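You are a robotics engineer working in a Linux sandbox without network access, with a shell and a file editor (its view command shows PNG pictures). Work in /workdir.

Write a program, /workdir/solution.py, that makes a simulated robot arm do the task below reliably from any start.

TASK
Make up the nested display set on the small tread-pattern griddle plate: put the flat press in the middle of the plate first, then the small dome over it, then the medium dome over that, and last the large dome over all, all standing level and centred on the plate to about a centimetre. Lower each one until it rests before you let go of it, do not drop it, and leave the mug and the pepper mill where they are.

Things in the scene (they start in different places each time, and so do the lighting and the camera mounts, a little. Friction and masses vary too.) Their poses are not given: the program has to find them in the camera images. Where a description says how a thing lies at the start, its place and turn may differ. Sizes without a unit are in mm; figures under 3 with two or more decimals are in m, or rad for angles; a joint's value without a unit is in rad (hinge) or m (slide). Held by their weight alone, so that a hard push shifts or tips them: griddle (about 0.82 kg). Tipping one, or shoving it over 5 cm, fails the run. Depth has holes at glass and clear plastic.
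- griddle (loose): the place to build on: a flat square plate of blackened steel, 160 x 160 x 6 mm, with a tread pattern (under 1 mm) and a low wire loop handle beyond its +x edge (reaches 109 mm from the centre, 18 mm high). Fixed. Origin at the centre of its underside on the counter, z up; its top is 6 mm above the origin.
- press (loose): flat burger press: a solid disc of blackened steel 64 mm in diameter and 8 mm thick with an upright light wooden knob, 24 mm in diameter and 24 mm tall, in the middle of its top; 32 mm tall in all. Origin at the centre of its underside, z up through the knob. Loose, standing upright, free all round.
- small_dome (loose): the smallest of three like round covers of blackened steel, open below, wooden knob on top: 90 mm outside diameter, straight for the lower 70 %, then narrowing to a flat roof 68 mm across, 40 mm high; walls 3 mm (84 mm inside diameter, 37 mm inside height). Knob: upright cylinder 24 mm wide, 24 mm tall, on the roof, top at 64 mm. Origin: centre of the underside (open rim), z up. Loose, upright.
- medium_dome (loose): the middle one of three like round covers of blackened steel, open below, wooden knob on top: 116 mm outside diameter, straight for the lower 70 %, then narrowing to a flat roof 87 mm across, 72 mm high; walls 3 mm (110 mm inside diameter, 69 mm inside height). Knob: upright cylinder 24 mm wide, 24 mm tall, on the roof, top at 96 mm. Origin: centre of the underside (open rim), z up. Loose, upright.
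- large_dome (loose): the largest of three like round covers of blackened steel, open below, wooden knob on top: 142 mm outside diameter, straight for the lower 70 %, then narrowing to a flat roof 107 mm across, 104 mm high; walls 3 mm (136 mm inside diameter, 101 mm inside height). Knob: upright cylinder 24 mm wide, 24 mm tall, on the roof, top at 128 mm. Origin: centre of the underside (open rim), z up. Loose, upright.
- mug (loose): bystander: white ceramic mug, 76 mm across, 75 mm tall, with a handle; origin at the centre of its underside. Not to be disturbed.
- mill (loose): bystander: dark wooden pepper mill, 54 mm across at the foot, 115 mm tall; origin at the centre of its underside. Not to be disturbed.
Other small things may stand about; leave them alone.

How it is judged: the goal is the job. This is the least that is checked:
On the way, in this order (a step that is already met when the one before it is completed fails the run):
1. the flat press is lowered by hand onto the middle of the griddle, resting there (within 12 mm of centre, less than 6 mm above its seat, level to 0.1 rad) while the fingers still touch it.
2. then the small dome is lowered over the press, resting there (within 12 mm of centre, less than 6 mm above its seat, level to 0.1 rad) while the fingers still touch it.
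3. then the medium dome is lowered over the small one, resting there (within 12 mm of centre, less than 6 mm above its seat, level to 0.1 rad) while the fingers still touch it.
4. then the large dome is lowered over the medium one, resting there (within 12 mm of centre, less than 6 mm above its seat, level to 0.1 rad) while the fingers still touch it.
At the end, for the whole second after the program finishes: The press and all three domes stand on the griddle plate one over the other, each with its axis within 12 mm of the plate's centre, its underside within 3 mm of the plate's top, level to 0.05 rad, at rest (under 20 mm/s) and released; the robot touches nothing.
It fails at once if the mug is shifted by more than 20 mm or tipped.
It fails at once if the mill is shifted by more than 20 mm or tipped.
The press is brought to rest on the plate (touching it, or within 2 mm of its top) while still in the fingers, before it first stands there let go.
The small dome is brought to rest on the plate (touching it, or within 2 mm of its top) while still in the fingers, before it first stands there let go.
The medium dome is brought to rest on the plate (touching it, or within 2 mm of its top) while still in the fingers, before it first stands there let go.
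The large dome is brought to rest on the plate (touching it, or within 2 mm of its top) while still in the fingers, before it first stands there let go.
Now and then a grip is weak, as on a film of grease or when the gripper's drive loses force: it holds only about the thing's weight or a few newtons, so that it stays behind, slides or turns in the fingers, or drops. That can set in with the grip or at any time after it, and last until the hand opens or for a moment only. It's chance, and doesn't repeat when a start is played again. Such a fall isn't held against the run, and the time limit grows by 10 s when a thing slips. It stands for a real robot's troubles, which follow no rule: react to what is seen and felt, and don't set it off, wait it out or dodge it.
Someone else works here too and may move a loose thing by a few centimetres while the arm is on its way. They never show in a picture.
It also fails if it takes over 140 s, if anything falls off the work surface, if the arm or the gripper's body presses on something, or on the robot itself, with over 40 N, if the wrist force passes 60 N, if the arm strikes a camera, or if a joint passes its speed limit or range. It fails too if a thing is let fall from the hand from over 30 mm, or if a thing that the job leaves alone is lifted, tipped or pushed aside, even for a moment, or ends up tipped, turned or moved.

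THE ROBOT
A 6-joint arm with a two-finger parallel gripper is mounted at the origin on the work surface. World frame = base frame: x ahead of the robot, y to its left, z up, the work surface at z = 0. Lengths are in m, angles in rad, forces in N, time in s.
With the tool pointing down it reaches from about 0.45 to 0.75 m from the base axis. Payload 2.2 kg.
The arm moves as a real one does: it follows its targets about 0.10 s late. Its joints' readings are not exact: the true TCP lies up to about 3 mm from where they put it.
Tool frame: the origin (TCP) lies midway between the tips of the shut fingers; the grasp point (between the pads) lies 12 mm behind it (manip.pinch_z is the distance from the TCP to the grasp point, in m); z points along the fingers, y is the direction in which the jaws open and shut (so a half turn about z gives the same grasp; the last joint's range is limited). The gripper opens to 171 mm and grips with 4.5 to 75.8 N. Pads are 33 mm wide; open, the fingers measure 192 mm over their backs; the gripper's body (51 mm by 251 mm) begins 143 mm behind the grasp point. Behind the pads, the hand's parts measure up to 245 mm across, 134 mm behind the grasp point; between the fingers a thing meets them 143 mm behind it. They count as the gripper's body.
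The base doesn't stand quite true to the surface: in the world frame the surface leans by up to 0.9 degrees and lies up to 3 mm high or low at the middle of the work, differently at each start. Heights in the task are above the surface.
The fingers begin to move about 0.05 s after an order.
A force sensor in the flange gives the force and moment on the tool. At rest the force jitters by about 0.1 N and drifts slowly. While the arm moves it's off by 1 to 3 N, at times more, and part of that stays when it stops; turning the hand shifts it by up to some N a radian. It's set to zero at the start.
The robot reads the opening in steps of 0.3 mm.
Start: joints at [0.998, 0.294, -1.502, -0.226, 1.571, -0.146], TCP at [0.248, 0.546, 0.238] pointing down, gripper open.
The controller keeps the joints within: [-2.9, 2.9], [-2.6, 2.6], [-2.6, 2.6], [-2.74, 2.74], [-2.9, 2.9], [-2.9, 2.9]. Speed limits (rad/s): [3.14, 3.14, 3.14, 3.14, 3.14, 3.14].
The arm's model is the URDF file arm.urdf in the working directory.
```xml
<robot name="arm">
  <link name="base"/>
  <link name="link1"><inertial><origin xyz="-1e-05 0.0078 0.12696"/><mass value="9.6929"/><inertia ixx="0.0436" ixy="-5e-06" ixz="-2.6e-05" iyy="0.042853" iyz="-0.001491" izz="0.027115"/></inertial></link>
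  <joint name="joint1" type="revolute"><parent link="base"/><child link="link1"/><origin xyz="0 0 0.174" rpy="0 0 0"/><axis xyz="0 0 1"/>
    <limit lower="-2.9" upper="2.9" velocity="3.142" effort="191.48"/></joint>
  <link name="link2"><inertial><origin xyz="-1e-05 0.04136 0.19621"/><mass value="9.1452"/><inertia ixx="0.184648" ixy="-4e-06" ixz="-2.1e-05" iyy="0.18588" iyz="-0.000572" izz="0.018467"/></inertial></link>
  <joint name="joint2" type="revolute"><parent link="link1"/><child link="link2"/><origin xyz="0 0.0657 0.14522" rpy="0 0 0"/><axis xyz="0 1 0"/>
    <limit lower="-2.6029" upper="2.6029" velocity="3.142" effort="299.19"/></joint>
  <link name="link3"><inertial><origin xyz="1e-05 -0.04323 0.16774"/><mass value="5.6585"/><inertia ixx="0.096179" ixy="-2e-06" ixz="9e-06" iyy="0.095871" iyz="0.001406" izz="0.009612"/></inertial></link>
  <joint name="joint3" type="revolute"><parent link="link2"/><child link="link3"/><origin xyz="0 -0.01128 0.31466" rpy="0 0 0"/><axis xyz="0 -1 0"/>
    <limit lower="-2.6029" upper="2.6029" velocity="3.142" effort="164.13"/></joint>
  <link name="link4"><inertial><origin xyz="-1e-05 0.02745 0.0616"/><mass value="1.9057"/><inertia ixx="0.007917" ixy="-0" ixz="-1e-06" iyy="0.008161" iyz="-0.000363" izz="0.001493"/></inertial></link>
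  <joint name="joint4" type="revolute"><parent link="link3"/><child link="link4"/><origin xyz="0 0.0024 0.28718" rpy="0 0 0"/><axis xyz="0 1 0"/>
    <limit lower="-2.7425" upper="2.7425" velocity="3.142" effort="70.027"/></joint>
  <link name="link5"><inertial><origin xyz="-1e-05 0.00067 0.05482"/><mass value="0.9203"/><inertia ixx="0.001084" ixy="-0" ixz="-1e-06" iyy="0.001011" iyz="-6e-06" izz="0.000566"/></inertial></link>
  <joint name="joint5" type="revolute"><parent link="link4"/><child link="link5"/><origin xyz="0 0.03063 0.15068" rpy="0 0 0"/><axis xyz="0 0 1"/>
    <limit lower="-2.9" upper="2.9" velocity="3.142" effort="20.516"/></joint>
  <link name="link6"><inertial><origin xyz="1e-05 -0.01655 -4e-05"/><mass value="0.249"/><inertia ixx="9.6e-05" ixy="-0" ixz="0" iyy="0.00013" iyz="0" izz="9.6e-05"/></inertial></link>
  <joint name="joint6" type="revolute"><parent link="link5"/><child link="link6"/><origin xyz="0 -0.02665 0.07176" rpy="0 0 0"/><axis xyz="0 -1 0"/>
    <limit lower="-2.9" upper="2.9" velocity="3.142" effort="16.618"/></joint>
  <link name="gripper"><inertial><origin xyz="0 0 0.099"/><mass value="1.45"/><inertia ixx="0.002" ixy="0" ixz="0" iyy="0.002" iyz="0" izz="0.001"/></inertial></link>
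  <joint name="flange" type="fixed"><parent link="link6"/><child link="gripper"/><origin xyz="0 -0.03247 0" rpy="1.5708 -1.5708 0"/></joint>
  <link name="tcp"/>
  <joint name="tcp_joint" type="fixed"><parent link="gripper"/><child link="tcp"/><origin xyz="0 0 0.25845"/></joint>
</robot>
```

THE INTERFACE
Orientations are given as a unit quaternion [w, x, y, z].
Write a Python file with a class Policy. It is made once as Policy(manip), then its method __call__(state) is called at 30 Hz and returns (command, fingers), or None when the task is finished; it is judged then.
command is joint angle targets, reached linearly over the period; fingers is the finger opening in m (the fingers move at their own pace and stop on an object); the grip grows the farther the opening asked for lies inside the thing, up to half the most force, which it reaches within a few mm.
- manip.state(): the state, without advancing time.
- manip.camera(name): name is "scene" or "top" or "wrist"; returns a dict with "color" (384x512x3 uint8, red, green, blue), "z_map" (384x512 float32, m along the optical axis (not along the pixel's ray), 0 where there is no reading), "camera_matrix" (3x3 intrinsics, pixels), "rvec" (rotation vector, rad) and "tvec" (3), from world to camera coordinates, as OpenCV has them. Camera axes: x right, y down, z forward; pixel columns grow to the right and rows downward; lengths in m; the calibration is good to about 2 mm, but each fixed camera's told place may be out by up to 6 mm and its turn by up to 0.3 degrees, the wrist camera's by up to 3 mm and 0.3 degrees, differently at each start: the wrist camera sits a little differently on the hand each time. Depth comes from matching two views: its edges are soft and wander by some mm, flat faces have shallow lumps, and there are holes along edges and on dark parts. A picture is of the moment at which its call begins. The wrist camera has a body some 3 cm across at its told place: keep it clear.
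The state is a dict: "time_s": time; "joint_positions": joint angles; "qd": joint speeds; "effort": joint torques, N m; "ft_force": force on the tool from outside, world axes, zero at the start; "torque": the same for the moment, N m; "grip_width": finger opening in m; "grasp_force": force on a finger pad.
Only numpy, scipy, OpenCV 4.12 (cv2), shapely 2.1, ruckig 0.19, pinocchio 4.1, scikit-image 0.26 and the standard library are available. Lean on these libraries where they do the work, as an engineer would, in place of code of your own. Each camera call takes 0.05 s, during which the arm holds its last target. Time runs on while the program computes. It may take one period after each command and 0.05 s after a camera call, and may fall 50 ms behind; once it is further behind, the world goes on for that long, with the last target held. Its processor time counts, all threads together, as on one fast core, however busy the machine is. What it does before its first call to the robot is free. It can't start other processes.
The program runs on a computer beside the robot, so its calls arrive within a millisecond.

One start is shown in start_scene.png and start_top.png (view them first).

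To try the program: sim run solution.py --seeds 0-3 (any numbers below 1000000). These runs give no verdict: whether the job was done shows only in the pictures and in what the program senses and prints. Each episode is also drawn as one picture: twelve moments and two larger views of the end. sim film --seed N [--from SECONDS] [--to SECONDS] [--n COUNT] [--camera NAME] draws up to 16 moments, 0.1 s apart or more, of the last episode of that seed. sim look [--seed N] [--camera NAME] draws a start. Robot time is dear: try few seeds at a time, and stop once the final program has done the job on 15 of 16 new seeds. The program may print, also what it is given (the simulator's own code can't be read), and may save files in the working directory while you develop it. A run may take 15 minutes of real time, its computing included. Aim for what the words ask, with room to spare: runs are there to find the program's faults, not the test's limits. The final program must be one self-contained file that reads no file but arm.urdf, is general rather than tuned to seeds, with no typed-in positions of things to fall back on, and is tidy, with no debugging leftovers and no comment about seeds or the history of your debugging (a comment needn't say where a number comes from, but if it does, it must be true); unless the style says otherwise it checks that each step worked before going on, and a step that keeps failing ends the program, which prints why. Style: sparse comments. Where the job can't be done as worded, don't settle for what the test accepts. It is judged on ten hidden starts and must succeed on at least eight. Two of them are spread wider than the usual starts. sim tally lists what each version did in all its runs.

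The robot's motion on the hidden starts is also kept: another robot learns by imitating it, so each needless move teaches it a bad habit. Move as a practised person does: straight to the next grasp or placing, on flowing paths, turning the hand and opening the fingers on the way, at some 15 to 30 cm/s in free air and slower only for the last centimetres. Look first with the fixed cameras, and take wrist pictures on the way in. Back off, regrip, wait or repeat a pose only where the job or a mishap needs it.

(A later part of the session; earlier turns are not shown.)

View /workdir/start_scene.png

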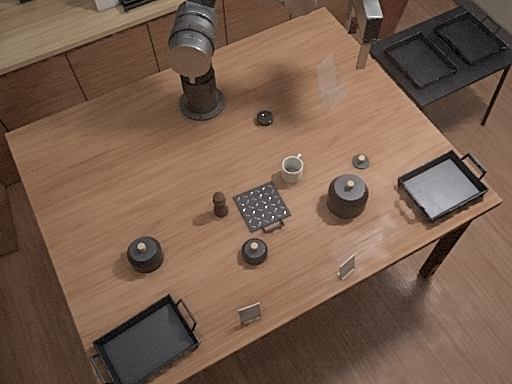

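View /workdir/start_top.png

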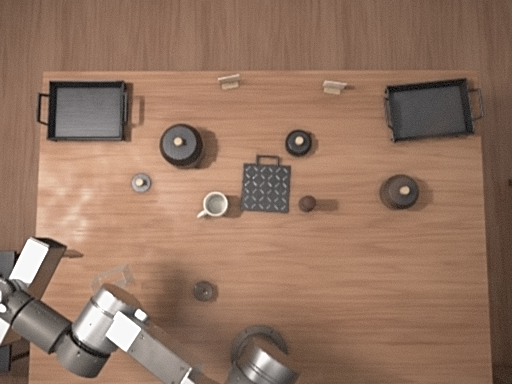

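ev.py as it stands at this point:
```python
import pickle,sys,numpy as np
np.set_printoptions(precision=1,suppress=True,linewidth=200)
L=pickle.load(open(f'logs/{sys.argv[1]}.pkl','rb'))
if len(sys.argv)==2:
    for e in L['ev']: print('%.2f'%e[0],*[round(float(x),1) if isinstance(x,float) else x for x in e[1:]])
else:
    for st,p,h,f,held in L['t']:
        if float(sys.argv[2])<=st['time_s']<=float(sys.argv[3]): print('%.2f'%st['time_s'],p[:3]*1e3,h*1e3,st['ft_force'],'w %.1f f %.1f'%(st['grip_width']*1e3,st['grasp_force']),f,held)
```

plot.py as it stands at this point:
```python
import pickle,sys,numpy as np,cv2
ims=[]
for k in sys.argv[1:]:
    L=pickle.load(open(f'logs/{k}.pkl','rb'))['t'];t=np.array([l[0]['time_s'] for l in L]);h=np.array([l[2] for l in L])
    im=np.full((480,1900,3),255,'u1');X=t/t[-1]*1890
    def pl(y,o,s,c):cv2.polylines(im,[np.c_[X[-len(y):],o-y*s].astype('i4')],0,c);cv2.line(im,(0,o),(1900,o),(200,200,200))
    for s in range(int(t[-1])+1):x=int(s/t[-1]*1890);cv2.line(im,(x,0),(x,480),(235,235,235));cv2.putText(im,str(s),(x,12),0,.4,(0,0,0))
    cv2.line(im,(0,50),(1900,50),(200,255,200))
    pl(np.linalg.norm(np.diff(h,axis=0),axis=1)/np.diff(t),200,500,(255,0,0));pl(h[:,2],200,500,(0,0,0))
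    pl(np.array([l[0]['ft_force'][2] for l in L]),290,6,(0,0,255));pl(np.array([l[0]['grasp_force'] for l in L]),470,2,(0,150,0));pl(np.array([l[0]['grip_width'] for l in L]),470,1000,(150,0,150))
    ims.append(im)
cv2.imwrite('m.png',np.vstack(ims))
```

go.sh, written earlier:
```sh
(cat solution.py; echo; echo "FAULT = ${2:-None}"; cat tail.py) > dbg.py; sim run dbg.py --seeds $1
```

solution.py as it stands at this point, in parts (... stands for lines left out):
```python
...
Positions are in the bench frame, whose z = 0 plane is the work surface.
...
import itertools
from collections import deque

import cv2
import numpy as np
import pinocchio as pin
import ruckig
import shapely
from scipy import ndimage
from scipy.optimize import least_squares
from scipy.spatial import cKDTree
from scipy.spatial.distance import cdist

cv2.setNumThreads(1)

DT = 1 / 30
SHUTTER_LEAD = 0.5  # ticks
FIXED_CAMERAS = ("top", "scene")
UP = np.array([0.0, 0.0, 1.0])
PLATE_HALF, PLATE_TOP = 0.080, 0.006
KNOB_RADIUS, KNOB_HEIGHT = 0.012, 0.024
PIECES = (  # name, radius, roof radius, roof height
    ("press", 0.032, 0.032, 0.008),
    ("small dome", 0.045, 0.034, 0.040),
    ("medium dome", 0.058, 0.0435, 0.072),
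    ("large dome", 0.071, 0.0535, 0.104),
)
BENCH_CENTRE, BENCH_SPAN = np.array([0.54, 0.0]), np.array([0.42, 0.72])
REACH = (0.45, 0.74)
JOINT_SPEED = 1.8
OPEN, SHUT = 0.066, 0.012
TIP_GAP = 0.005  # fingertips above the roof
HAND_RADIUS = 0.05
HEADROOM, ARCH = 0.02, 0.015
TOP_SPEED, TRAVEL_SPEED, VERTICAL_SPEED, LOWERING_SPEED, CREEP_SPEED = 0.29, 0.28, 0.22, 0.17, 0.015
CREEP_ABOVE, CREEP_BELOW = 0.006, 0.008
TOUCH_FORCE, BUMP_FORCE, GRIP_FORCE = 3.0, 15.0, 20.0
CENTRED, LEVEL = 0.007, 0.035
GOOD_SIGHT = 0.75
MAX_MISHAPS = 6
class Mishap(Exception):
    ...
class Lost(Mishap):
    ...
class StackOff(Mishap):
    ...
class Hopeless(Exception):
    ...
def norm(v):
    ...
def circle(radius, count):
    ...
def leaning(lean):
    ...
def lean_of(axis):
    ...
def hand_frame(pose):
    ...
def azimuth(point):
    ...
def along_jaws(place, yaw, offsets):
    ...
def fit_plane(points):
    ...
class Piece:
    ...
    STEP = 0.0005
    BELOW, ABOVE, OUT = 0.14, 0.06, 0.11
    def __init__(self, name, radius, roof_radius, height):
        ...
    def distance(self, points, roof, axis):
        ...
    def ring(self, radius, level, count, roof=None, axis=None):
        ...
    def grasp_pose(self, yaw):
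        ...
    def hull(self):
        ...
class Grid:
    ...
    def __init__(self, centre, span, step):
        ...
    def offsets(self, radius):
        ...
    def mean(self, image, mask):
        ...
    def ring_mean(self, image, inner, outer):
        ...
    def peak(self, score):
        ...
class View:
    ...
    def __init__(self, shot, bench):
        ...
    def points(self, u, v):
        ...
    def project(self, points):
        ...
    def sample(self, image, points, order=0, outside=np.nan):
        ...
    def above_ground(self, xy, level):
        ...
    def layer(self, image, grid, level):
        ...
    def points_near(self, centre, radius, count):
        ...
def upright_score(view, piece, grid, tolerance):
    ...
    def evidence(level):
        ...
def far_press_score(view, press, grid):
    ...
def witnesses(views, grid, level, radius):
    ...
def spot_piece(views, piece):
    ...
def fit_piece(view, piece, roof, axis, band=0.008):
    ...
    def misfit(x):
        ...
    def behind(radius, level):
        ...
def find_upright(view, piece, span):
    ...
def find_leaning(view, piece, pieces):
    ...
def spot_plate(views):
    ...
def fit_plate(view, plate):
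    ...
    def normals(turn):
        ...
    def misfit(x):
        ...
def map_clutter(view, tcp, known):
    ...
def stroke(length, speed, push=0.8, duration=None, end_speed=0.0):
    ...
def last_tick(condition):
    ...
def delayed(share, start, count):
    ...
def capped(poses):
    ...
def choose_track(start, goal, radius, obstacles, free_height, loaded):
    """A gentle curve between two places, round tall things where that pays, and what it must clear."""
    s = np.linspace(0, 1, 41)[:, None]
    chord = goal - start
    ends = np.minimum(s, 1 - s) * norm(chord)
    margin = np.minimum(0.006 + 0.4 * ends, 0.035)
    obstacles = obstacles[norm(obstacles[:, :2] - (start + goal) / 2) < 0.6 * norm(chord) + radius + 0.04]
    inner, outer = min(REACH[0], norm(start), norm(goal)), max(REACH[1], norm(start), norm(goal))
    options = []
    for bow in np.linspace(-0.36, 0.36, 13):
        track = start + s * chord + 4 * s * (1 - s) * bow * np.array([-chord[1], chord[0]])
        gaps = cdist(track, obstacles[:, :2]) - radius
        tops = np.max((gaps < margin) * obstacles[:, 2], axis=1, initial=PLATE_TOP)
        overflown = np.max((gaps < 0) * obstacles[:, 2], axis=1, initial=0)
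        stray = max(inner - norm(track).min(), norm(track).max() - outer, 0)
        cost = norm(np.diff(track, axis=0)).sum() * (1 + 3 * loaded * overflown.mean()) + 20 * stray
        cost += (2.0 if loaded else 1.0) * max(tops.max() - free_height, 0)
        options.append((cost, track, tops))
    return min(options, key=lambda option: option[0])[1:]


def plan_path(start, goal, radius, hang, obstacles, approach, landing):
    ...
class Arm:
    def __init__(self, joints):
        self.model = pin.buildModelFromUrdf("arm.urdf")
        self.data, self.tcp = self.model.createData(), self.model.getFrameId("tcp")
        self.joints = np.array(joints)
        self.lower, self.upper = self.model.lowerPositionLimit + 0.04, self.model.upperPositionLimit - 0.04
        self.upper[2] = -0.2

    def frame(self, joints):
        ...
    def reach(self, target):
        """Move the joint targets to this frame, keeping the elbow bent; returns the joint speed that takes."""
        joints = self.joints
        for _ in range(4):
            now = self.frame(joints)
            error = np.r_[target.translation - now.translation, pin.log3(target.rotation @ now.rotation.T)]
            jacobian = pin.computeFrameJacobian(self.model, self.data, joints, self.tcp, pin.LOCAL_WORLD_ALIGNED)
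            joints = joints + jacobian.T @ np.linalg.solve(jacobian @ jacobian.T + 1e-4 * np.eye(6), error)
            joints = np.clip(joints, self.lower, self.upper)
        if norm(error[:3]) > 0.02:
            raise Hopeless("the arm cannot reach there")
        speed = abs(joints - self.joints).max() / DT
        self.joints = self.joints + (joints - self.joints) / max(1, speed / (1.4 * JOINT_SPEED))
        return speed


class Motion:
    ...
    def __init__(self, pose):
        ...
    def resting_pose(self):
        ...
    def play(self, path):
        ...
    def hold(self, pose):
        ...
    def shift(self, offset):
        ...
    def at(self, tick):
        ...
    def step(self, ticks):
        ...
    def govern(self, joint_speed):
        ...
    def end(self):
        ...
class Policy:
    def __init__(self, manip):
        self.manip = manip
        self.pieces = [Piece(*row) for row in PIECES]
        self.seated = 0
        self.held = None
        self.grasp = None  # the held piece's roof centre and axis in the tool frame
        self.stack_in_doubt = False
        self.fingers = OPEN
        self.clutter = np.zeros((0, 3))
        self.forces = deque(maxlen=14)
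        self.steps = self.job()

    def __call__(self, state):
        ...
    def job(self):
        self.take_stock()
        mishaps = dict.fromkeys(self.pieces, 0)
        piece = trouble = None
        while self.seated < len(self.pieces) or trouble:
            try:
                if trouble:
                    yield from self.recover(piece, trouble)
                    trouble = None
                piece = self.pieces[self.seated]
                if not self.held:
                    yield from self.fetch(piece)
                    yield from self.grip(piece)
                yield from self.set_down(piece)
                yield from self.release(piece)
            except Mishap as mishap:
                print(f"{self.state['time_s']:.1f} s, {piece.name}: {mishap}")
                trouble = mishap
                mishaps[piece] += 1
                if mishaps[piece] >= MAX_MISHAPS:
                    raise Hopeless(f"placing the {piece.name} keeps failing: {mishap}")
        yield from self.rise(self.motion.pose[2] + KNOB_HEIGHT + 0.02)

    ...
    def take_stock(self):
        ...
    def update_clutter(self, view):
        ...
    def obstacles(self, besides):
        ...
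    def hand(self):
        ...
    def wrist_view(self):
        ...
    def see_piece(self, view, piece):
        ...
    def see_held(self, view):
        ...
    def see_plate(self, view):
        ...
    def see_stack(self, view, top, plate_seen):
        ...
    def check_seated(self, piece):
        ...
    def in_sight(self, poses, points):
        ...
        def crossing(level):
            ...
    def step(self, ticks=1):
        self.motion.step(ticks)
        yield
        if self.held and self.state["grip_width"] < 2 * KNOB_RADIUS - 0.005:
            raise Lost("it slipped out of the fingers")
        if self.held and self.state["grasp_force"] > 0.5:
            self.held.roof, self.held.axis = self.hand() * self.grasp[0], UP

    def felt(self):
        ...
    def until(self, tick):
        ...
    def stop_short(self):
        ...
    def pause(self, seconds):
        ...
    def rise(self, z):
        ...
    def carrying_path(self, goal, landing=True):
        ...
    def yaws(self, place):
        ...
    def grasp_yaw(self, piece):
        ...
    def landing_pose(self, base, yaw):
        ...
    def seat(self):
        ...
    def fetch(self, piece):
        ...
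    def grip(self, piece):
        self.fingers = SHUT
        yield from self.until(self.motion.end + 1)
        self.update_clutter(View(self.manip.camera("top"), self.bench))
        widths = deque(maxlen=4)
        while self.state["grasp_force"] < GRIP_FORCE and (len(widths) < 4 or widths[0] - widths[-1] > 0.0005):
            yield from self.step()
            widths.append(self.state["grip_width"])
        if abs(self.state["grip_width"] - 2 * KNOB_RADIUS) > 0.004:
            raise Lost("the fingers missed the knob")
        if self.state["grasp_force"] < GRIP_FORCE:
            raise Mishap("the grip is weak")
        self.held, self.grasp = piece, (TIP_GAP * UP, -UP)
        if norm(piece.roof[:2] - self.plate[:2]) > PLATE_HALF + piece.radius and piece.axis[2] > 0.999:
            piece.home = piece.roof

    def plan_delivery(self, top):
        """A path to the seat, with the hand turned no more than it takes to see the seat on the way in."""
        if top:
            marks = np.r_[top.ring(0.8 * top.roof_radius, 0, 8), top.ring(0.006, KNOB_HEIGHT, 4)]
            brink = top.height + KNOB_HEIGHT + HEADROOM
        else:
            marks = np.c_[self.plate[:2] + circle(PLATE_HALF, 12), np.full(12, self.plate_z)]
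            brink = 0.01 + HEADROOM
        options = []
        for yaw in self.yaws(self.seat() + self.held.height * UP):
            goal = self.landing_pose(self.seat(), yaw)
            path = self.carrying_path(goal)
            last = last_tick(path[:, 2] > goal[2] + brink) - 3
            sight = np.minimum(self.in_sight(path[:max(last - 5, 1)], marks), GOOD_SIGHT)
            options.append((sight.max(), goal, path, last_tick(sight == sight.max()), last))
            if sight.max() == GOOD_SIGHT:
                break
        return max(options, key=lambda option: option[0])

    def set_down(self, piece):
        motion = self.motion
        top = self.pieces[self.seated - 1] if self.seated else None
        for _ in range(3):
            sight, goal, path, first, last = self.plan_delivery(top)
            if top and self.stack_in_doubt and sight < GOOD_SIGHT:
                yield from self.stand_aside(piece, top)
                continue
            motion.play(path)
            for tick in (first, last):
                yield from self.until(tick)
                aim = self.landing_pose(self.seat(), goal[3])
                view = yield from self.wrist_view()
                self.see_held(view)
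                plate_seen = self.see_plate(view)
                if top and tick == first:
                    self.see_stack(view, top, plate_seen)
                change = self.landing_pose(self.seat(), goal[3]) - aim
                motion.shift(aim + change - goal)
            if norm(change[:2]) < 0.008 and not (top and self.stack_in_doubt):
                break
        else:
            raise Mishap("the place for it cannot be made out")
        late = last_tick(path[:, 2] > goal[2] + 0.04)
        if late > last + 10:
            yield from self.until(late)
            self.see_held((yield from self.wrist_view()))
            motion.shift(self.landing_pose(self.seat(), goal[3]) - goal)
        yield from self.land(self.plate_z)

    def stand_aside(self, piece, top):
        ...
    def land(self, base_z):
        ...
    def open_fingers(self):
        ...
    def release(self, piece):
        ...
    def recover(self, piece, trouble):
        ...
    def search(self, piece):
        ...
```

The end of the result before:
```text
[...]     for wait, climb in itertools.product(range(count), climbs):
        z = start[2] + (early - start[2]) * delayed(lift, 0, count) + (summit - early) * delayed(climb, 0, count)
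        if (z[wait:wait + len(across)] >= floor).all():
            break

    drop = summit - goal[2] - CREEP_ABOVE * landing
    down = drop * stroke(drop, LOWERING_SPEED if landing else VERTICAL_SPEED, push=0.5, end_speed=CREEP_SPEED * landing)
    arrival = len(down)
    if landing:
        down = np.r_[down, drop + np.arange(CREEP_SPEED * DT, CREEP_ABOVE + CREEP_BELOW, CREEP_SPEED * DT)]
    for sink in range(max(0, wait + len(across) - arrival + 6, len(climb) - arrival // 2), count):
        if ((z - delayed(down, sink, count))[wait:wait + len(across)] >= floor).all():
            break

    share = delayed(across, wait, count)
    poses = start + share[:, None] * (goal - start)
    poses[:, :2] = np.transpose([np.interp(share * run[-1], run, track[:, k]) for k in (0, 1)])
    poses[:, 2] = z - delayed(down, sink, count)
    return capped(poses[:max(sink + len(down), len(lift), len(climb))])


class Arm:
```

```bash
cd /workdir; python - <<'E'
exec(open('ed.py').read())
R('''        if self.held and self.state["grip_width"] < 2 * KNOB_RADIUS - 0.005:
            raise Lost("it slipped out of the fingers")
        if self.held and self.state["grasp_force"] > 0.5:
            self.held.roof, self.held.axis = self.hand() * self.grasp[0], UP
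''','''        if not self.held:
            return
        self.pad_forces.append(self.state["grasp_force"])
        if self.state["grip_width"] < 2 * KNOB_RADIUS - 0.005 or max(self.pad_forces) < 0.1:
            if self.motion.velocity[2] < -0.05 and norm(self.motion.velocity[:2]) < 0.05:
                self.stop_short()
            raise Lost("it slipped out of the fingers")
        self.held.roof, self.held.axis = self.hand() * self.grasp[0], UP
''')
R("        self.forces = deque(maxlen=14)\n","        self.forces, self.pad_forces = deque(maxlen=14), deque(maxlen=3)\n")
a=s.index("        widths = deque(maxlen=4)");b=s.index("        self.held, self.grasp = piece")
R(s[a:b],'''        for _ in range(3):
            self.fingers, widths = SHUT, deque(maxlen=6)
            while self.state["grasp_force"] < GRIP_FORCE and (len(widths) < widths.maxlen or np.ptp(widths) > 0.0005):
                yield from self.step()
                widths.append(self.state["grip_width"])
            if abs(self.state["grip_width"] - 2 * KNOB_RADIUS) > 0.004:
                raise Lost("the fingers missed the knob")
            if self.state["grasp_force"] >= GRIP_FORCE:
                break
            self.report(piece, "the grip is weak")
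            self.fingers = OPEN
            yield from self.pause(0.4)
        else:
            raise Mishap("the grip stays weak")
        self.pad_forces.append(self.state["grasp_force"])
''')
R('''                print(f"{self.state['time_s']:.1f} s, {piece.name}: {mishap}")
''','''                self.report(piece, mishap)
''')
R('''    # Looking
''','''    def report(self, piece, what):
        print(f"{self.state['time_s']:.1f} s, {piece.name}: {what}")

    # Looking
''')
R("path[:max(last - 5, 1)], marks)","path[:max(last - (5 if top else 12), 1)], marks)")
R("            for tick in (first, last):\n","            for tick in (first, last) if last > first + 7 else (first,):\n")
R("            if norm(change[:2]) < 0.008 and not (top and self.stack_in_doubt):","            if norm(change[:2]) < (0.008 if top else 0.02) and not (top and self.stack_in_doubt):")
E
sed -n '/^class Policy/,$p' solution.py
```

```text
class Policy:
    def __init__(self, manip):
        self.manip = manip
        self.pieces = [Piece(*row) for row in PIECES]
        self.seated = 0
        self.held = None
        self.grasp = None  # the held piece's roof centre and axis in the tool frame
        self.stack_in_doubt = False
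        self.fingers = OPEN
        self.clutter = np.zeros((0, 3))
        self.forces, self.pad_forces = deque(maxlen=14), deque(maxlen=3)
        self.steps = self.job()

    def __call__(self, state):
        self.state = state
        self.forces.append(np.array(state["ft_force"]))
        try:
            next(self.steps)
            self.motion.govern(self.arm.reach(self.bench * hand_frame(self.motion.pose)))
            return self.arm.joints, self.fingers
        except StopIteration:
            print("done: the set is nested on the plate")
        except Hopeless as reason:
            print("giving up:", reason)
        return None

    def job(self):
        self.take_stock()
        mishaps = dict.fromkeys(self.pieces, 0)
        piece = trouble = None
        while self.seated < len(self.pieces) or trouble:
            try:
                if trouble:
                    yield from self.recover(piece, trouble)
                    trouble = None
                piece = self.pieces[self.seated]
                if not self.held:
                    yield from self.fetch(piece)
                    yield from self.grip(piece)
                yield from self.set_down(piece)
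                yield from self.release(piece)
            except Mishap as mishap:
                self.report(piece, mishap)
                trouble = mishap
                mishaps[piece] += 1
                if mishaps[piece] >= MAX_MISHAPS:
                    raise Hopeless(f"placing the {piece.name} keeps failing: {mishap}")
        yield from self.rise(self.motion.pose[2] + KNOB_HEIGHT + 0.02)

    def report(self, piece, what):
        print(f"{self.state['time_s']:.1f} s, {piece.name}: {what}")

    # Looking

    def take_stock(self):
        self.arm = Arm(self.state["joint_positions"])
        shots = [self.manip.camera(name) for name in FIXED_CAMERAS]
        ground = np.mean([View(shot, pin.SE3.Identity()).ground for shot in shots], axis=0)
        self.bench = pin.SE3(leaning(lean_of(np.r_[-ground[:2], 1])), ground[2] * UP)
        wrist = View(self.manip.camera("wrist"), self.bench)
        self.state = self.manip.state()
        hand = self.hand()
        self.mount = hand.inverse() * wrist.pose
        lean = lean_of(-hand.rotation[:, 2])
        self.motion = Motion(np.r_[hand.translation, azimuth(leaning(lean).T @ hand.rotation[:, 0]), lean])

        views = [View(shot, self.bench) for shot in shots]
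        for piece in self.pieces:
            piece.roof = piece.home = spot_piece(views, piece)
            if piece.roof is None:
                raise Hopeless(f"the {piece.name} is not to be seen")
        self.plate, self.plate_z = spot_plate(views), PLATE_TOP
        if self.plate is None:
            raise Hopeless("the griddle is not to be seen")
        self.update_clutter(views[0])

    def update_clutter(self, view):
        points = map_clutter(view, self.hand().translation, self.clutter)
        for piece in self.pieces:
            points = points[norm(points[:, :2] - piece.roof[:2]) > piece.radius + 0.02]
        self.clutter = points

    def obstacles(self, besides):
        return np.concatenate([self.clutter] + [piece.hull() for piece in self.pieces if piece is not besides])

    def hand(self):
        return self.bench.inverse() * self.arm.frame(self.state["joint_positions"])

    def wrist_view(self):
        """Take a picture in passing; longer steps on either side smooth over the pause."""
        yield from self.step(1 + SHUTTER_LEAD)
        view = View(self.manip.camera("wrist"), self.bench)
        view.hand, view.width = view.pose * self.mount.inverse(), self.state["grip_width"]
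        self.motion.tick += SHUTTER_LEAD
        return view

    def see_piece(self, view, piece):
        found = find_upright(view, piece, 0.07) if piece.axis[2] > 0.995 else None
        found = found or fit_piece(view, piece, piece.roof, piece.axis)
        if found:
            piece.roof, piece.axis = found
        return bool(found)

    def see_held(self, view):
        roof, axis = self.grasp
        found = fit_piece(view, self.held, view.hand * roof, view.hand.rotation @ axis, band=0.022)
        if found:
            self.grasp = view.hand.actInv(found[0]), view.hand.rotation.T @ found[1]

    def see_plate(self, view):
        plate = fit_plate(view, self.plate)
        if plate is None:
            return False
        z = view.above_ground(plate[:2], PLATE_TOP)[2]
        change = np.r_[(plate - self.plate)[:2], z - self.plate_z]
        for piece in self.pieces[:self.seated]:
            piece.roof = piece.roof + change
            self.stack_in_doubt |= norm(change) > 0.012
        self.plate, self.plate_z = plate, z
        return True

    def see_stack(self, view, top, plate_seen):
        before = top.roof
        if not self.see_piece(view, top):
            found = self.stack_in_doubt and find_leaning(view, top, self.pieces)
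            if not found:
                return
            top.roof, top.axis = found
        change = top.roof - before
        if not plate_seen and norm(change) < CENTRED:
            self.plate, self.plate_z = self.plate + change * [1, 1, 0], self.plate_z + change[2]
        self.check_seated(top)
        self.stack_in_doubt = False

    def check_seated(self, piece):
        offset = norm(piece.roof[:2] - self.plate[:2])
        if offset > CENTRED or piece.axis[2] < 0.999 or piece.roof[2] - piece.height - self.plate_z > 0.003:
            raise StackOff(f"the {piece.name} is askew or off the middle ({1000 * offset:.0f} mm)")

    def in_sight(self, poses, points):
        """For each pose, the share of points that the wrist camera sees past the hand and its load."""
        frames = [hand_frame(pose) for pose in poses]
        local = np.array([(points - frame.translation) @ frame.rotation for frame in frames])
        eye = self.mount.translation
        camera = (local - eye) @ self.mount.rotation
        x, y = camera[..., 0] / camera[..., 2], camera[..., 1] / camera[..., 2]
        seen = (abs(x) < 0.62) & (y > -0.46) & (y < 0.34)

        def crossing(level):
            return eye[:2] + (local[..., :2] - eye[:2]) * (level - eye[2]) / (local[..., 2:] - eye[2])

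        half = KNOB_RADIUS if self.held else OPEN / 2
        for level in np.arange(0, -0.12, -0.02):
            x, y = np.moveaxis(abs(crossing(level)), -1, 0)
            seen &= ~((x < 0.02) & (y > half - 0.004) & (y < half + 0.02))
        if self.held:
            for level in TIP_GAP + self.held.height * np.array([0.3, 1]):
                seen &= norm(crossing(level)) > self.held.radius + 0.004
        return seen.mean(axis=1)

    # Moving

    def step(self, ticks=1):
        self.motion.step(ticks)
        yield
        if not self.held:
            return
        self.pad_forces.append(self.state["grasp_force"])
        if self.state["grip_width"] < 2 * KNOB_RADIUS - 0.005 or max(self.pad_forces) < 0.1:
            if self.motion.velocity[2] < -0.05 and norm(self.motion.velocity[:2]) < 0.05:
                self.stop_short()
            raise Lost("it slipped out of the fingers")
        self.held.roof, self.held.axis = self.hand() * self.grasp[0], UP

    def felt(self):
        """How much more the hand is pushed up than a moment ago."""
        return self.forces[-1][2] - np.median(list(self.forces)[:-3] or self.forces, axis=0)[2]

    def until(self, tick):
        while self.motion.tick < tick:
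            yield from self.step()
            if self.felt() > BUMP_FORCE and self.motion.velocity[2] < -0.01:
                self.stop_short()
                raise Mishap("bumped into something")

    def stop_short(self):
        """Cancel the descent by which the command is ahead of the arm."""
        self.motion.hold(np.r_[self.motion.pose[:2], self.hand().translation[2], self.motion.pose[3:]])

    def pause(self, seconds):
        for _ in range(round(seconds / DT)):
            yield from self.step()

    def rise(self, z):
        start = self.motion.resting_pose()
        climb = max(z - start[2], 0)
        self.motion.play(start + np.outer(climb * stroke(climb, VERTICAL_SPEED), np.eye(6)[2]))
        yield from self.until(self.motion.end + 4)

    def carrying_path(self, goal, landing=True):
        start, piece = self.motion.resting_pose(), self.held
        lean = norm(lean_of(hand_frame(start).rotation @ self.grasp[1]))
        radius = max(piece.radius, 0.035) + piece.height * lean
        hang = self.grasp[0][2] + piece.height + piece.radius * lean
        return plan_path(start, goal, radius, hang, self.obstacles(piece), 0.02 * landing, landing)

    def yaws(self, place):
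        """Turns of the hand that keep its body clear at a place, starting with the wrist as it is."""
        kept = self.motion.pose[3] - azimuth(self.motion.pose)
        turns = kept + np.array([0, 0.4, -0.4, 0.8, -0.8, 1.2, -1.2, 1.6, -1.6])
        yaws = azimuth(place) + turns[abs(turns) < max(1.7, abs(kept) + 0.01)]
        tall = cKDTree(self.clutter[self.clutter[:, 2] > place[2] + 0.13, :2])
        clear = [yaw for yaw in yaws if tall.query(along_jaws(place, yaw, np.linspace(-0.12, 0.12, 7)))[0].min() > 0.045]
        return clear or yaws

    def grasp_yaw(self, piece):
        others = self.obstacles(piece)
        tree = cKDTree(others[others[:, 2] > piece.roof[2], :2])
        backs = np.array([-1, 1]) * (OPEN / 2 + 0.005)
        return max(self.yaws(piece.roof), key=lambda yaw: min(tree.query(along_jaws(piece.roof, yaw, backs))[0].min(), 0.032))

    def landing_pose(self, base, yaw):
        """The hand pose that stands the held piece level with its underside at `base`."""
        roof, axis = self.grasp
        lean = -lean_of(hand_frame(np.r_[0, 0, 0, yaw, 0, 0]).rotation @ axis)
        pose = np.r_[0, 0, 0, yaw, lean * (norm(lean) > LEVEL)]
        pose[:3] = base + self.held.height * UP - hand_frame(pose) * roof
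        return pose

    def seat(self):
        xy = self.plate[:2]
        if self.seated:
            xy = (xy + self.pieces[self.seated - 1].roof[:2]) / 2
        return np.r_[xy, self.plate_z]

    # Steps

    def fetch(self, piece):
        """Bring the open fingers down beside the knob, steering by two pictures on the way in."""
        motion = self.motion
        self.fingers = OPEN
        goal = piece.grasp_pose(self.grasp_yaw(piece))
        motion.play(plan_path(motion.resting_pose(), goal, HAND_RADIUS, 0, self.obstacles(None), KNOB_HEIGHT + 0.04, False))
        last = last_tick(motion.path[:, 2] > goal[2] + KNOB_HEIGHT + 0.039) - 2
        first = last_tick(self.in_sight(motion.path[:max(last - 8, 1)], piece.ring(0.02, KNOB_HEIGHT / 2, 8)) > 0.8)
        if first:
            yield from self.until(first)
            if self.see_piece((yield from self.wrist_view()), piece):
                motion.shift(piece.grasp_pose(goal[3]) - goal)
        yield from self.until(last)
        before = piece.roof
        if not self.see_piece((yield from self.wrist_view()), piece):
            raise Lost("it is not where it was")
        if norm(piece.roof - before) < 0.015 and norm(piece.roof[:2] - goal[:2]) < 0.02:
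            motion.shift(piece.grasp_pose(goal[3]) - goal)
        else:
            goal = piece.grasp_pose(self.grasp_yaw(piece))
            motion.play(plan_path(motion.resting_pose(), goal, OPEN / 2 + 0.007, 0, self.obstacles(piece), KNOB_HEIGHT, False))
        yield from self.until(motion.end - 2)

    def grip(self, piece):
        self.fingers = SHUT
        yield from self.until(self.motion.end + 1)
        self.update_clutter(View(self.manip.camera("top"), self.bench))
        for _ in range(3):
            self.fingers, widths = SHUT, deque(maxlen=6)
            while self.state["grasp_force"] < GRIP_FORCE and (len(widths) < widths.maxlen or np.ptp(widths) > 0.0005):
                yield from self.step()
                widths.append(self.state["grip_width"])
            if abs(self.state["grip_width"] - 2 * KNOB_RADIUS) > 0.004:
                raise Lost("the fingers missed the knob")
            if self.state["grasp_force"] >= GRIP_FORCE:
                break
            self.report(piece, "the grip is weak")
            self.fingers = OPEN
            yield from self.pause(0.4)
        else:
            raise Mishap("the grip stays weak")
        self.pad_forces.append(self.state["grasp_force"])
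        self.held, self.grasp = piece, (TIP_GAP * UP, -UP)
        if norm(piece.roof[:2] - self.plate[:2]) > PLATE_HALF + piece.radius and piece.axis[2] > 0.999:
            piece.home = piece.roof

    def plan_delivery(self, top):
        """A path to the seat, with the hand turned no more than it takes to see the seat on the way in."""
        if top:
            marks = np.r_[top.ring(0.8 * top.roof_radius, 0, 8), top.ring(0.006, KNOB_HEIGHT, 4)]
            brink = top.height + KNOB_HEIGHT + HEADROOM
        else:
            marks = np.c_[self.plate[:2] + circle(PLATE_HALF, 12), np.full(12, self.plate_z)]
            brink = 0.01 + HEADROOM
        options = []
        for yaw in self.yaws(self.seat() + self.held.height * UP):
            goal = self.landing_pose(self.seat(), yaw)
            path = self.carrying_path(goal)
            last = last_tick(path[:, 2] > goal[2] + brink) - 3
            sight = np.minimum(self.in_sight(path[:max(last - (5 if top else 12), 1)], marks), GOOD_SIGHT)
            options.append((sight.max(), goal, path, last_tick(sight == sight.max()), last))
            if sight.max() == GOOD_SIGHT:
                break
        return max(options, key=lambda option: option[0])

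    def set_down(self, piece):
        motion = self.motion
        top = self.pieces[self.seated - 1] if self.seated else None
        for _ in range(3):
            sight, goal, path, first, last = self.plan_delivery(top)
            if top and self.stack_in_doubt and sight < GOOD_SIGHT:
                yield from self.stand_aside(piece, top)
                continue
            motion.play(path)
            for tick in (first, last) if last > first + 7 else (first,):
                yield from self.until(tick)
                aim = self.landing_pose(self.seat(), goal[3])
                view = yield from self.wrist_view()
                self.see_held(view)
                plate_seen = self.see_plate(view)
                if top and tick == first:
                    self.see_stack(view, top, plate_seen)
                change = self.landing_pose(self.seat(), goal[3]) - aim
                motion.shift(aim + change - goal)
            if norm(change[:2]) < (0.008 if top else 0.02) and not (top and self.stack_in_doubt):
                break
        else:
            raise Mishap("the place for it cannot be made out")
        late = last_tick(path[:, 2] > goal[2] + 0.04)
        if late > last + 10:
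            yield from self.until(late)
            self.see_held((yield from self.wrist_view()))
            motion.shift(self.landing_pose(self.seat(), goal[3]) - goal)
        yield from self.land(self.plate_z)

    def stand_aside(self, piece, top):
        """Carry the piece off to one side, so that the stack comes into view."""
        yaw = azimuth(self.plate)
        sides = along_jaws(self.plate, yaw, np.array([-1, 1]) * (piece.radius + top.radius + 0.06))
        others = self.obstacles(piece)
        tops = np.max((cdist(sides, others[:, :2]) < piece.radius + 0.02) * others[:, 2], axis=1)
        base = np.r_[sides[tops.argmin()], max(tops.min(), top.roof[2] + KNOB_HEIGHT) + HEADROOM]
        self.motion.play(self.carrying_path(self.landing_pose(base, yaw), landing=False))
        yield from self.until(self.motion.end)

    def land(self, base_z):
        """Finish the path until the load is felt to rest; where that is unclear, look."""
        motion = self.motion
        rest_z = motion.path[-1, 2] + CREEP_BELOW + motion.offset.target_position[2]
        yield from self.until(last_tick(motion.path[:, 2] > motion.path[-1, 2] + CREEP_BELOW + 0.009))
        sure = False
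        while not sure and self.felt() < BUMP_FORCE / 2 and motion.tick < motion.end + 4:
            yield from self.step()
            sure = self.felt() > TOUCH_FORCE and self.hand().translation[2] < rest_z + 0.001
        self.stop_short()
        yield from self.pause(0.1)
        if not sure:
            view = yield from self.wrist_view()
            self.see_held(view)
            if (view.hand * self.grasp[0])[2] - self.held.height - base_z > 0.0015:
                raise Mishap("it has not come to rest")

    def open_fingers(self):
        self.held, self.fingers = None, OPEN
        for _ in range(30):
            yield from self.step()
            if self.state["grip_width"] > 2 * KNOB_RADIUS + 0.008:
                return
        raise Hopeless("the fingers do not open")

    def release(self, piece):
        yield from self.open_fingers()
        if not self.see_piece((yield from self.wrist_view()), piece):
            raise Lost("it is not where it was put")
        self.seated += 1
        self.stack_in_doubt = False
        self.check_seated(piece)

    def recover(self, piece, trouble):
        if isinstance(trouble, Lost):
            if self.held:
                self.stack_in_doubt |= norm(piece.roof[:2] - self.plate[:2]) < 2 * piece.radius + 0.08
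            self.held, self.fingers = None, OPEN
            yield from self.search(piece)
        elif isinstance(trouble, StackOff):
            self.stack_in_doubt = True
            if self.held:
                base = piece.home - piece.height * UP
                self.motion.play(self.carrying_path(self.landing_pose(base, self.yaws(piece.home)[0])))
                yield from self.land(base[2])
                yield from self.open_fingers()
            self.seated -= 1
        elif self.held:
            self.stack_in_doubt = True
        else:
            yield from self.open_fingers()

    def search(self, piece):
        """Find a piece again: from where the hand is, then from viewpoints around its last known place."""
        yield from self.rise(piece.height + KNOB_HEIGHT + 0.05)
        out, yaw = norm(piece.roof[:2]), azimuth(piece.roof)
        for swing in (None, 0, -0.25, 0.25):
            if swing is not None:
                xy = np.clip(out - 0.08, *REACH) * np.array([np.cos(yaw + swing), np.sin(yaw + swing)])
                goal = np.r_[xy, 0.24, yaw + swing, 0, 0]
                self.motion.play(plan_path(self.motion.resting_pose(), goal, HAND_RADIUS, 0, self.obstacles(piece), 0, False))
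                yield from self.until(self.motion.end)
            yield from self.pause(0.2)
            view = yield from self.wrist_view()
            found = find_upright(view, piece, 0.2) or find_leaning(view, piece, self.pieces)
            if not found:
                roof = spot_piece([View(self.manip.camera(name), self.bench) for name in FIXED_CAMERAS], piece)
                found = roof is not None and (roof, UP)
            if found and found[1][2] > 0.7:
                piece.roof, piece.axis = found
                return
        raise Hopeless(f"the {piece.name} is not to be found standing; it may have fallen over")
```

```bash
cd /workdir; python - <<'E'
exec(open('ed.py').read())
R('''        self.stop_short()
        yield from self.pause(0.1)
''','''        allowed_gap = 0.004 if self.felt() > TOUCH_FORCE else 0.0015
        self.stop_short()
        yield from self.pause(0.1)
''')
R("- base_z > 0.0015:","- base_z > allowed_gap:")
R("np.minimum(0.006 + 0.4 * ends, 0.035)","np.minimum(0.01 + 0.5 * ends, 0.04)")
R("radius + 0.04]","radius + 0.05]")
E
cat > t4.py <<'E'
import numpy as np,solution as S
rng=np.random.default_rng(0);bad=0;worst=[]
for n in range(150):
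    A=S.Arm([0.998,0.294,-1.502,-0.226,1.571,-0.146]);m=S.Motion(np.array([.248,.546,.238,1.144,0,0]))
    pts=[];err=0;vm=0;pm=1
    try:
        for k in range(3):
            r=rng.choice([.39,.42,.74,.77,.79,.6]);a=rng.uniform(-1.1,1.1);pts.append((r,round(a,1)))
            goal=np.r_[r*np.cos(a),r*np.sin(a),rng.choice([.013,.11]),a+rng.choice([0,1.2]),0,0]
            ob=np.array([[*goal[:2],.102]])
            m.play(S.plan_path(m.resting_pose(),goal,.07,.109*(goal[2]>.1),ob,.02,True))
            while m.tick<m.end:
                m.step(1);q=A.joints;m.govern(A.reach(S.hand_frame(m.pose)));vm=max(vm,abs(A.joints-q).max()*30);pm=min(pm,m.pace)
                err=max(err,S.norm(A.frame(A.joints).translation-m.pose[:3]))
    except S.Hopeless: print('hopeless',pts,m.pose.round(2))
    if err>.002 or vm>2.3: print(pts,'err %.3f v %.2f pace %.2f'%(err,vm,pm))
E
python t4.py | tail -40
```

```text
[(np.float64(0.42), -0.8), (np.float64(0.6), 0.1), (np.float64(0.39), 0.7)] err 0.017 v 1.09 pace 1.00
hopeless [(np.float64(0.42), 0.2), (np.float64(0.39), -0.9), (np.float64(0.79), -0.1)] [ 0.78 -0.05  0.24  1.1   0.    0.  ]
[(np.float64(0.42), 0.2), (np.float64(0.39), -0.9), (np.float64(0.79), -0.1)] err 0.020 v 1.99 pace 0.61
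hopeless [(np.float64(0.77), 0.5), (np.float64(0.79), 0.3)] [0.71 0.32 0.24 1.62 0.   0.  ]
[(np.float64(0.77), 0.5), (np.float64(0.79), 0.3)] err 0.013 v 1.68 pace 1.00
hopeless [(np.float64(0.42), -0.2), (np.float64(0.39), 0.4)] [0.36 0.14 0.05 1.56 0.   0.  ]
[(np.float64(0.42), -0.2), (np.float64(0.39), 0.4)] err 0.017 v 1.09 pace 1.00
hopeless [(np.float64(0.6), 0.4), (np.float64(0.74), 0.9), (np.float64(0.39), 1.0)] [0.22 0.32 0.05 0.96 0.   0.  ]
[(np.float64(0.6), 0.4), (np.float64(0.74), 0.9), (np.float64(0.39), 1.0)] err 0.017 v 1.36 pace 1.00
hopeless [(np.float64(0.79), -0.1)] [ 0.78 -0.03  0.23 -0.04  0.    0.  ]
[(np.float64(0.79), -0.1)] err 0.014 v 1.97 pace 0.68
hopeless [(np.float64(0.6), -0.6), (np.float64(0.79), -0.1)] [ 0.78 -0.05  0.24 -0.07  0.    0.  ]
[(np.float64(0.6), -0.6), (np.float64(0.79), -0.1)] err 0.019 v 2.00 pace 0.67
hopeless [(np.float64(0.42), 0.1), (np.float64(0.79), -0.1)] [ 0.78 -0.05  0.24  1.13  0.    0.  ]
hopeless [(np.float64(0.39), 0.3)] [0.38 0.1  0.05 1.46 0.   0.  ]
[(np.float64(0.39), 0.3)] err 0.016 v 1.09 pace 1.00
hopeless [(np.float64(0.42), -0.3), (np.float64(0.79), 0.8)] [0.56 0.54 0.24 1.94 0.   0.  ]
[(np.float64(0.42), -0.3), (np.float64(0.79), 0.8)] err 0.007 v 1.93 pace 0.67
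hopeless [(np.float64(0.79), 0.6), (np.float64(0.79), 0.8)] [0.64 0.46 0.22 0.63 0.   0.  ]
[(np.float64(0.79), 0.6), (np.float64(0.79), 0.8)] err 0.016 v 2.03 pace 0.89
hopeless [(np.float64(0.79), 0.2), (np.float64(0.74), 0.5), (np.float64(0.39), 0.2)] [0.38 0.09 0.05 1.44 0.   0.  ]
[(np.float64(0.79), 0.2), (np.float64(0.74), 0.5), (np.float64(0.39), 0.2)] err 0.017 v 1.14 pace 1.00
hopeless [(np.float64(0.39), -0.9)] [ 0.26 -0.29  0.05 -0.85  0.    0.  ]
[(np.float64(0.39), -0.9)] err 0.017 v 1.09 pace 1.00
hopeless [(np.float64(0.39), -0.6)] [ 0.31 -0.23  0.05  0.57  0.    0.  ]
[(np.float64(0.39), -0.6)] err 0.016 v 1.09 pace 1.00
hopeless [(np.float64(0.42), -0.3), (np.float64(0.42), 0.2), (np.float64(0.39), -0.1)] [ 0.39 -0.03  0.05  1.13  0.    0.  ]
[(np.float64(0.42), -0.3), (np.float64(0.42), 0.2), (np.float64(0.39), -0.1)] err 0.017 v 1.36 pace 1.00
hopeless [(np.float64(0.39), 0.9)] [0.24 0.31 0.05 0.9  0.   0.  ]
[(np.float64(0.39), 0.9)] err 0.017 v 1.09 pace 1.00
hopeless [(np.float64(0.77), 0.9), (np.float64(0.79), -0.0)] [0.78 0.02 0.24 1.22 0.   0.  ]
[(np.float64(0.77), 0.9), (np.float64(0.79), -0.0)] err 0.017 v 2.09 pace 0.81
hopeless [(np.float64(0.77), 0.1), (np.float64(0.79), -0.1)] [ 0.78 -0.02  0.24  0.69  0.    0.  ]
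[(np.float64(0.77), 0.1), (np.float64(0.79), -0.1)] err 0.007 v 1.85 pace 0.94
hopeless [(np.float64(0.74), 0.6), (np.float64(0.42), -1.0), (np.float64(0.39), 0.9)] [0.25 0.3  0.05 0.87 0.   0.  ]
[(np.float64(0.74), 0.6), (np.float64(0.42), -1.0), (np.float64(0.39), 0.9)] err 0.017 v 1.09 pace 1.00
hopeless [(np.float64(0.6), 0.1), (np.float64(0.77), 0.5), (np.float64(0.79), 0.8)] [0.61 0.48 0.25 1.86 0.   0.  ]
[(np.float64(0.6), 0.1), (np.float64(0.77), 0.5), (np.float64(0.79), 0.8)] err 0.014 v 1.38 pace 1.00
hopeless [(np.float64(0.77), -0.3), (np.float64(0.74), 0.2), (np.float64(0.39), -1.1)] [ 0.18 -0.35  0.05  0.1   0.    0.  ]
[(np.float64(0.77), -0.3), (np.float64(0.74), 0.2), (np.float64(0.39), -1.1)] err 0.017 v 1.57 pace 1.00
```

```bash
cd /workdir; python - <<'E'
exec(open('ed.py').read())
a=s.index('        """Move the joint targets to this frame');b=s.index("        speed = abs(joints - self.joints)")
R(s[a:b],'''        """Move the joint targets to this frame, leaning the hand at the ends of reach; returns the joint speed."""
        joints, weights = self.joints, np.array([1, 1, 1, 0.03, 0.03, 0.03])
        for _ in range(3):
            now = self.frame(joints)
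            error = np.r_[target.translation - now.translation, pin.log3(target.rotation @ now.rotation.T)]
            jacobian = pin.computeFrameJacobian(self.model, self.data, joints, self.tcp, pin.LOCAL_WORLD_ALIGNED)
            joints = joints + lsq_linear(jacobian * weights[:, None], error * weights,
                                         (self.lower - joints, self.upper - joints), method="bvls").x
        if norm(error[:3]) > 0.01 or norm(error[3:]) > 0.2:
            raise Hopeless("the arm cannot reach there")
''')
R("import least_squares","import least_squares, lsq_linear")
R("self.upper[2] = -0.2","self.upper[2] = -0.25  # the elbow never straightens")
E
time python t4.py | tail -20; sh go.sh 8-9 | grep -v drawn
```

```text
seed 8: ran (35.06 s, 0.17 s of it while the program computed)
  peaks (forces smoothed over 0.04 s; joint_speed as a share of its limit): {'wrist_N': 7.71, 'joint_speed': 0.35}; upsets: ['press was moved 16 mm at 3.8 s']
  printed:
    done: the set is nested on the plate
    key 0.42_-0.14
seed 9: ran (32.91 s, 0.17 s of it while the program computed)
  peaks (forces smoothed over 0.04 s; joint_speed as a share of its limit): {'wrist_N': 7.1, 'joint_speed': 0.33}; upsets: ['press was moved 22 mm at 2.8 s']
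  printed:
    18.9 s, medium dome: it slipped out of the fingers
    done: the set is nested on the plate
    key 0.53_-0.15
2 run

real	0m12.545s
user	0m13.053s
sys	0m0.070s
```

```bash
cd /workdir; python ev.py 0.53_-0.15 | awk '$1>15 && $1<27'; python ev.py 0.53_-0.15 17.6 19.3 | awk 'NR%2'; python ev.py 0.42_-0.14 | tail -7; python plot.py 0.42_-0.14 0.53_-0.15
```

View /workdir/m.png

```text
16.34 piece medium dome True [471.5 435.2  71.1] [-4.5 -8.8 -0.9] [0. 0.] offplate [-72.3 786.7] -7.5
16.66 piece medium dome True [472.  435.4  71.4] [0.5 0.3 0.4] [0. 0.] offplate [-71.8 787. ] -7.2
19.84 piece medium dome True [511.6 219.7  71.6] [0.2 0.2 0.1] [0. 0.] offplate [-32.3 571.3] -7.0
20.16 piece medium dome True [511.5 219.6  71.7] [-0.  -0.   0.1] [0. 0.] offplate [-32.3 571.2] -6.9
23.46 held True [-0.6  1.2  5.3] [0.4 0.1]
23.46 plate True [ 543.2 -355.   194.6] [-0.6 -3.4  2.1]
23.46 piece small dome True [ 544.8 -354.3   46.9] [ 1.1  2.  -0.5] [0. 0.] offplate [1.6 0.7] -0.4
24.07 held True [-0.5  1.   5.2] [-2.5  0.3]
25.02 stop 3.6 -1.0
25.32 piece medium dome True [ 544.3 -355.4   78.7] [-0.3 -0.1  0. ] [0. 0.] offplate [ 1.1 -0.4] -0.5
26.57 piece large dome True [ 526.3 -153.6  104.2] [-5.7 -5.6  0.2] [0. 0.] offplate [-16.9 201.4] -7.0
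17.62 [472.  435.4  76.4] [472.6 435.8  77.7] [-0.5 -1.3  0.5] w 42.0 f 0.0 0.012 None
17.69 [472.  435.4  76.4] [472.4 435.7  77.4] [-0.5 -1.4  0.6] w 33.4 f 0.0 0.012 None
17.76 [472.  435.4  76.4] [472.1 435.9  77.1] [-1.6  0.3  1.1] w 25.0 f 0.0 0.012 None
17.82 [472.  435.4  76.9] [472.2 435.7  77. ] [-1.5 -1.3  2.2] w 23.1 f 37.9 0.012 medium dome
17.89 [472.  435.2  80.1] [472.3 435.7  77. ] [-1.6 -1.5  1.7] w 23.1 f 37.9 0.012 medium dome
17.96 [472.2 433.6  88.6] [472.  435.5  77.1] [0.8 0.4 1.5] w 23.1 f 37.9 0.012 medium dome
18.02 [472.6 429.3 103. ] [469.4 433.4  77.5] [ 0.4 -0.5 -4.4] w 23.1 f 37.9 0.012 medium dome
18.09 [473.2 422.4 120.4] [467.  430.4  83.8] [-2.1 -0.1 -8. ] w 23.1 f 37.9 0.012 medium dome
18.16 [474.  413.7 138. ] [468.3 426.6  99.1] [-3.4  0.3 -5.5] w 23.1 f 37.9 0.012 medium dome
18.23 [475.  403.4 154.9] [470.8 420.9 118.8] [-0.8 -0.3 -2. ] w 23.1 f 37.9 0.012 medium dome
18.29 [476.  391.4 170.4] [472.8 412.9 138.5] [ 0.2  1.5 -1.9] w 23.1 f 37.9 0.012 medium dome
18.36 [477.3 378.2 184.6] [474.2 402.6 156.2] [-1.8 -0.3 -1.1] w 23.1 f 37.9 0.012 medium dome
18.43 [478.6 363.7 197.4] [475.6 390.7 172.1] [-1.6 -2.  -1.4] w 23.1 f 37.9 0.012 medium dome
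18.49 [480.  348.5 209.4] [477.3 377.4 186.9] [-1.7 -0.9 -1.9] w 23.1 f 37.9 0.012 medium dome
18.56 [481.4 332.6 220.3] [478.6 362.8 199.6] [-2.  -1.  -1.5] w 23.1 f 37.9 0.012 medium dome
18.62 [483.  315.6 229.3] [479.8 347.3 211.2] [-1.7 -1.5 -2.7] w 23.1 f 37.9 0.012 medium dome
18.69 [484.6 297.8 235.6] [481.4 331.3 222.1] [ 0.6 -1.3 -2. ] w 23.4 f 28.3 0.012 medium dome
18.76 [486.3 279.4 238.9] [483.4 314.5 231.5] [-1.6 -1.8 -2. ] w 23.7 f 12.5 0.012 medium dome
18.82 [488.  261.  239.9] [485.5 296.7 238.3] [-1.4 -2.  -1. ] w 23.1 f 11.8 0.012 medium dome
18.89 [489.7 242.5 240.1] [487.5 278.3 241.9] [-0.3  0.3  0.4] w 15.6 f 0.0 0.066 None
18.96 [490.7 224.5 240.1] [488.8 259.8 242.7] [-0.4  0.   1.2] w 13.7 f 0.0 0.066 None
19.02 [490.7 210.2 240.1] [489.5 240.9 241.8] [-1.5 -2.6 -0.5] w 19.1 f 0.0 0.066 None
19.09 [490.7 201.2 240.1] [490.1 223.2 241.3] [-0.8 -3.  -1.1] w 26.9 f 0.0 0.066 None
19.16 [490.7 197.3 240.1] [490.3 209.5 241.6] [-2.9 -4.7 -1.1] w 35.2 f 0.0 0.066 None
19.23 [490.7 196.8 240.1] [490.5 201.  242. ] [-2.5 -4.5 -0.6] w 43.6 f 0.0 0.066 None
19.29 [490.7 196.8 240.1] [490.7 197.7 241.9] [-1.2 -2.9 -0.4] w 52.2 f 0.0 0.066 None
30.66 plate True [349.9 375.9 116.4] [-1.2  0.8 -1.1]
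30.66 piece medium dome True [352.3 374.9  82. ] [ 0.7 -0.9 -0.5] [0. 0.] offplate [ 2.4 -1. ] -0.1
31.07 held True [-0.  -1.   5.6] [-5.8 -1.8]
31.07 plate True [350.7 375.  105.2] [  0.8  -0.9 -11.2]
31.66 held True [-0.1 -1.1  5.5] [-3.9 -0.2]
32.61 stop 4.2 -0.1
32.91 piece large dome True [352.6 374.7 115.3] [-0.4 -0.6  0.1] [0. 0.] offplate [ 1.9 -0.3] 0.5
```

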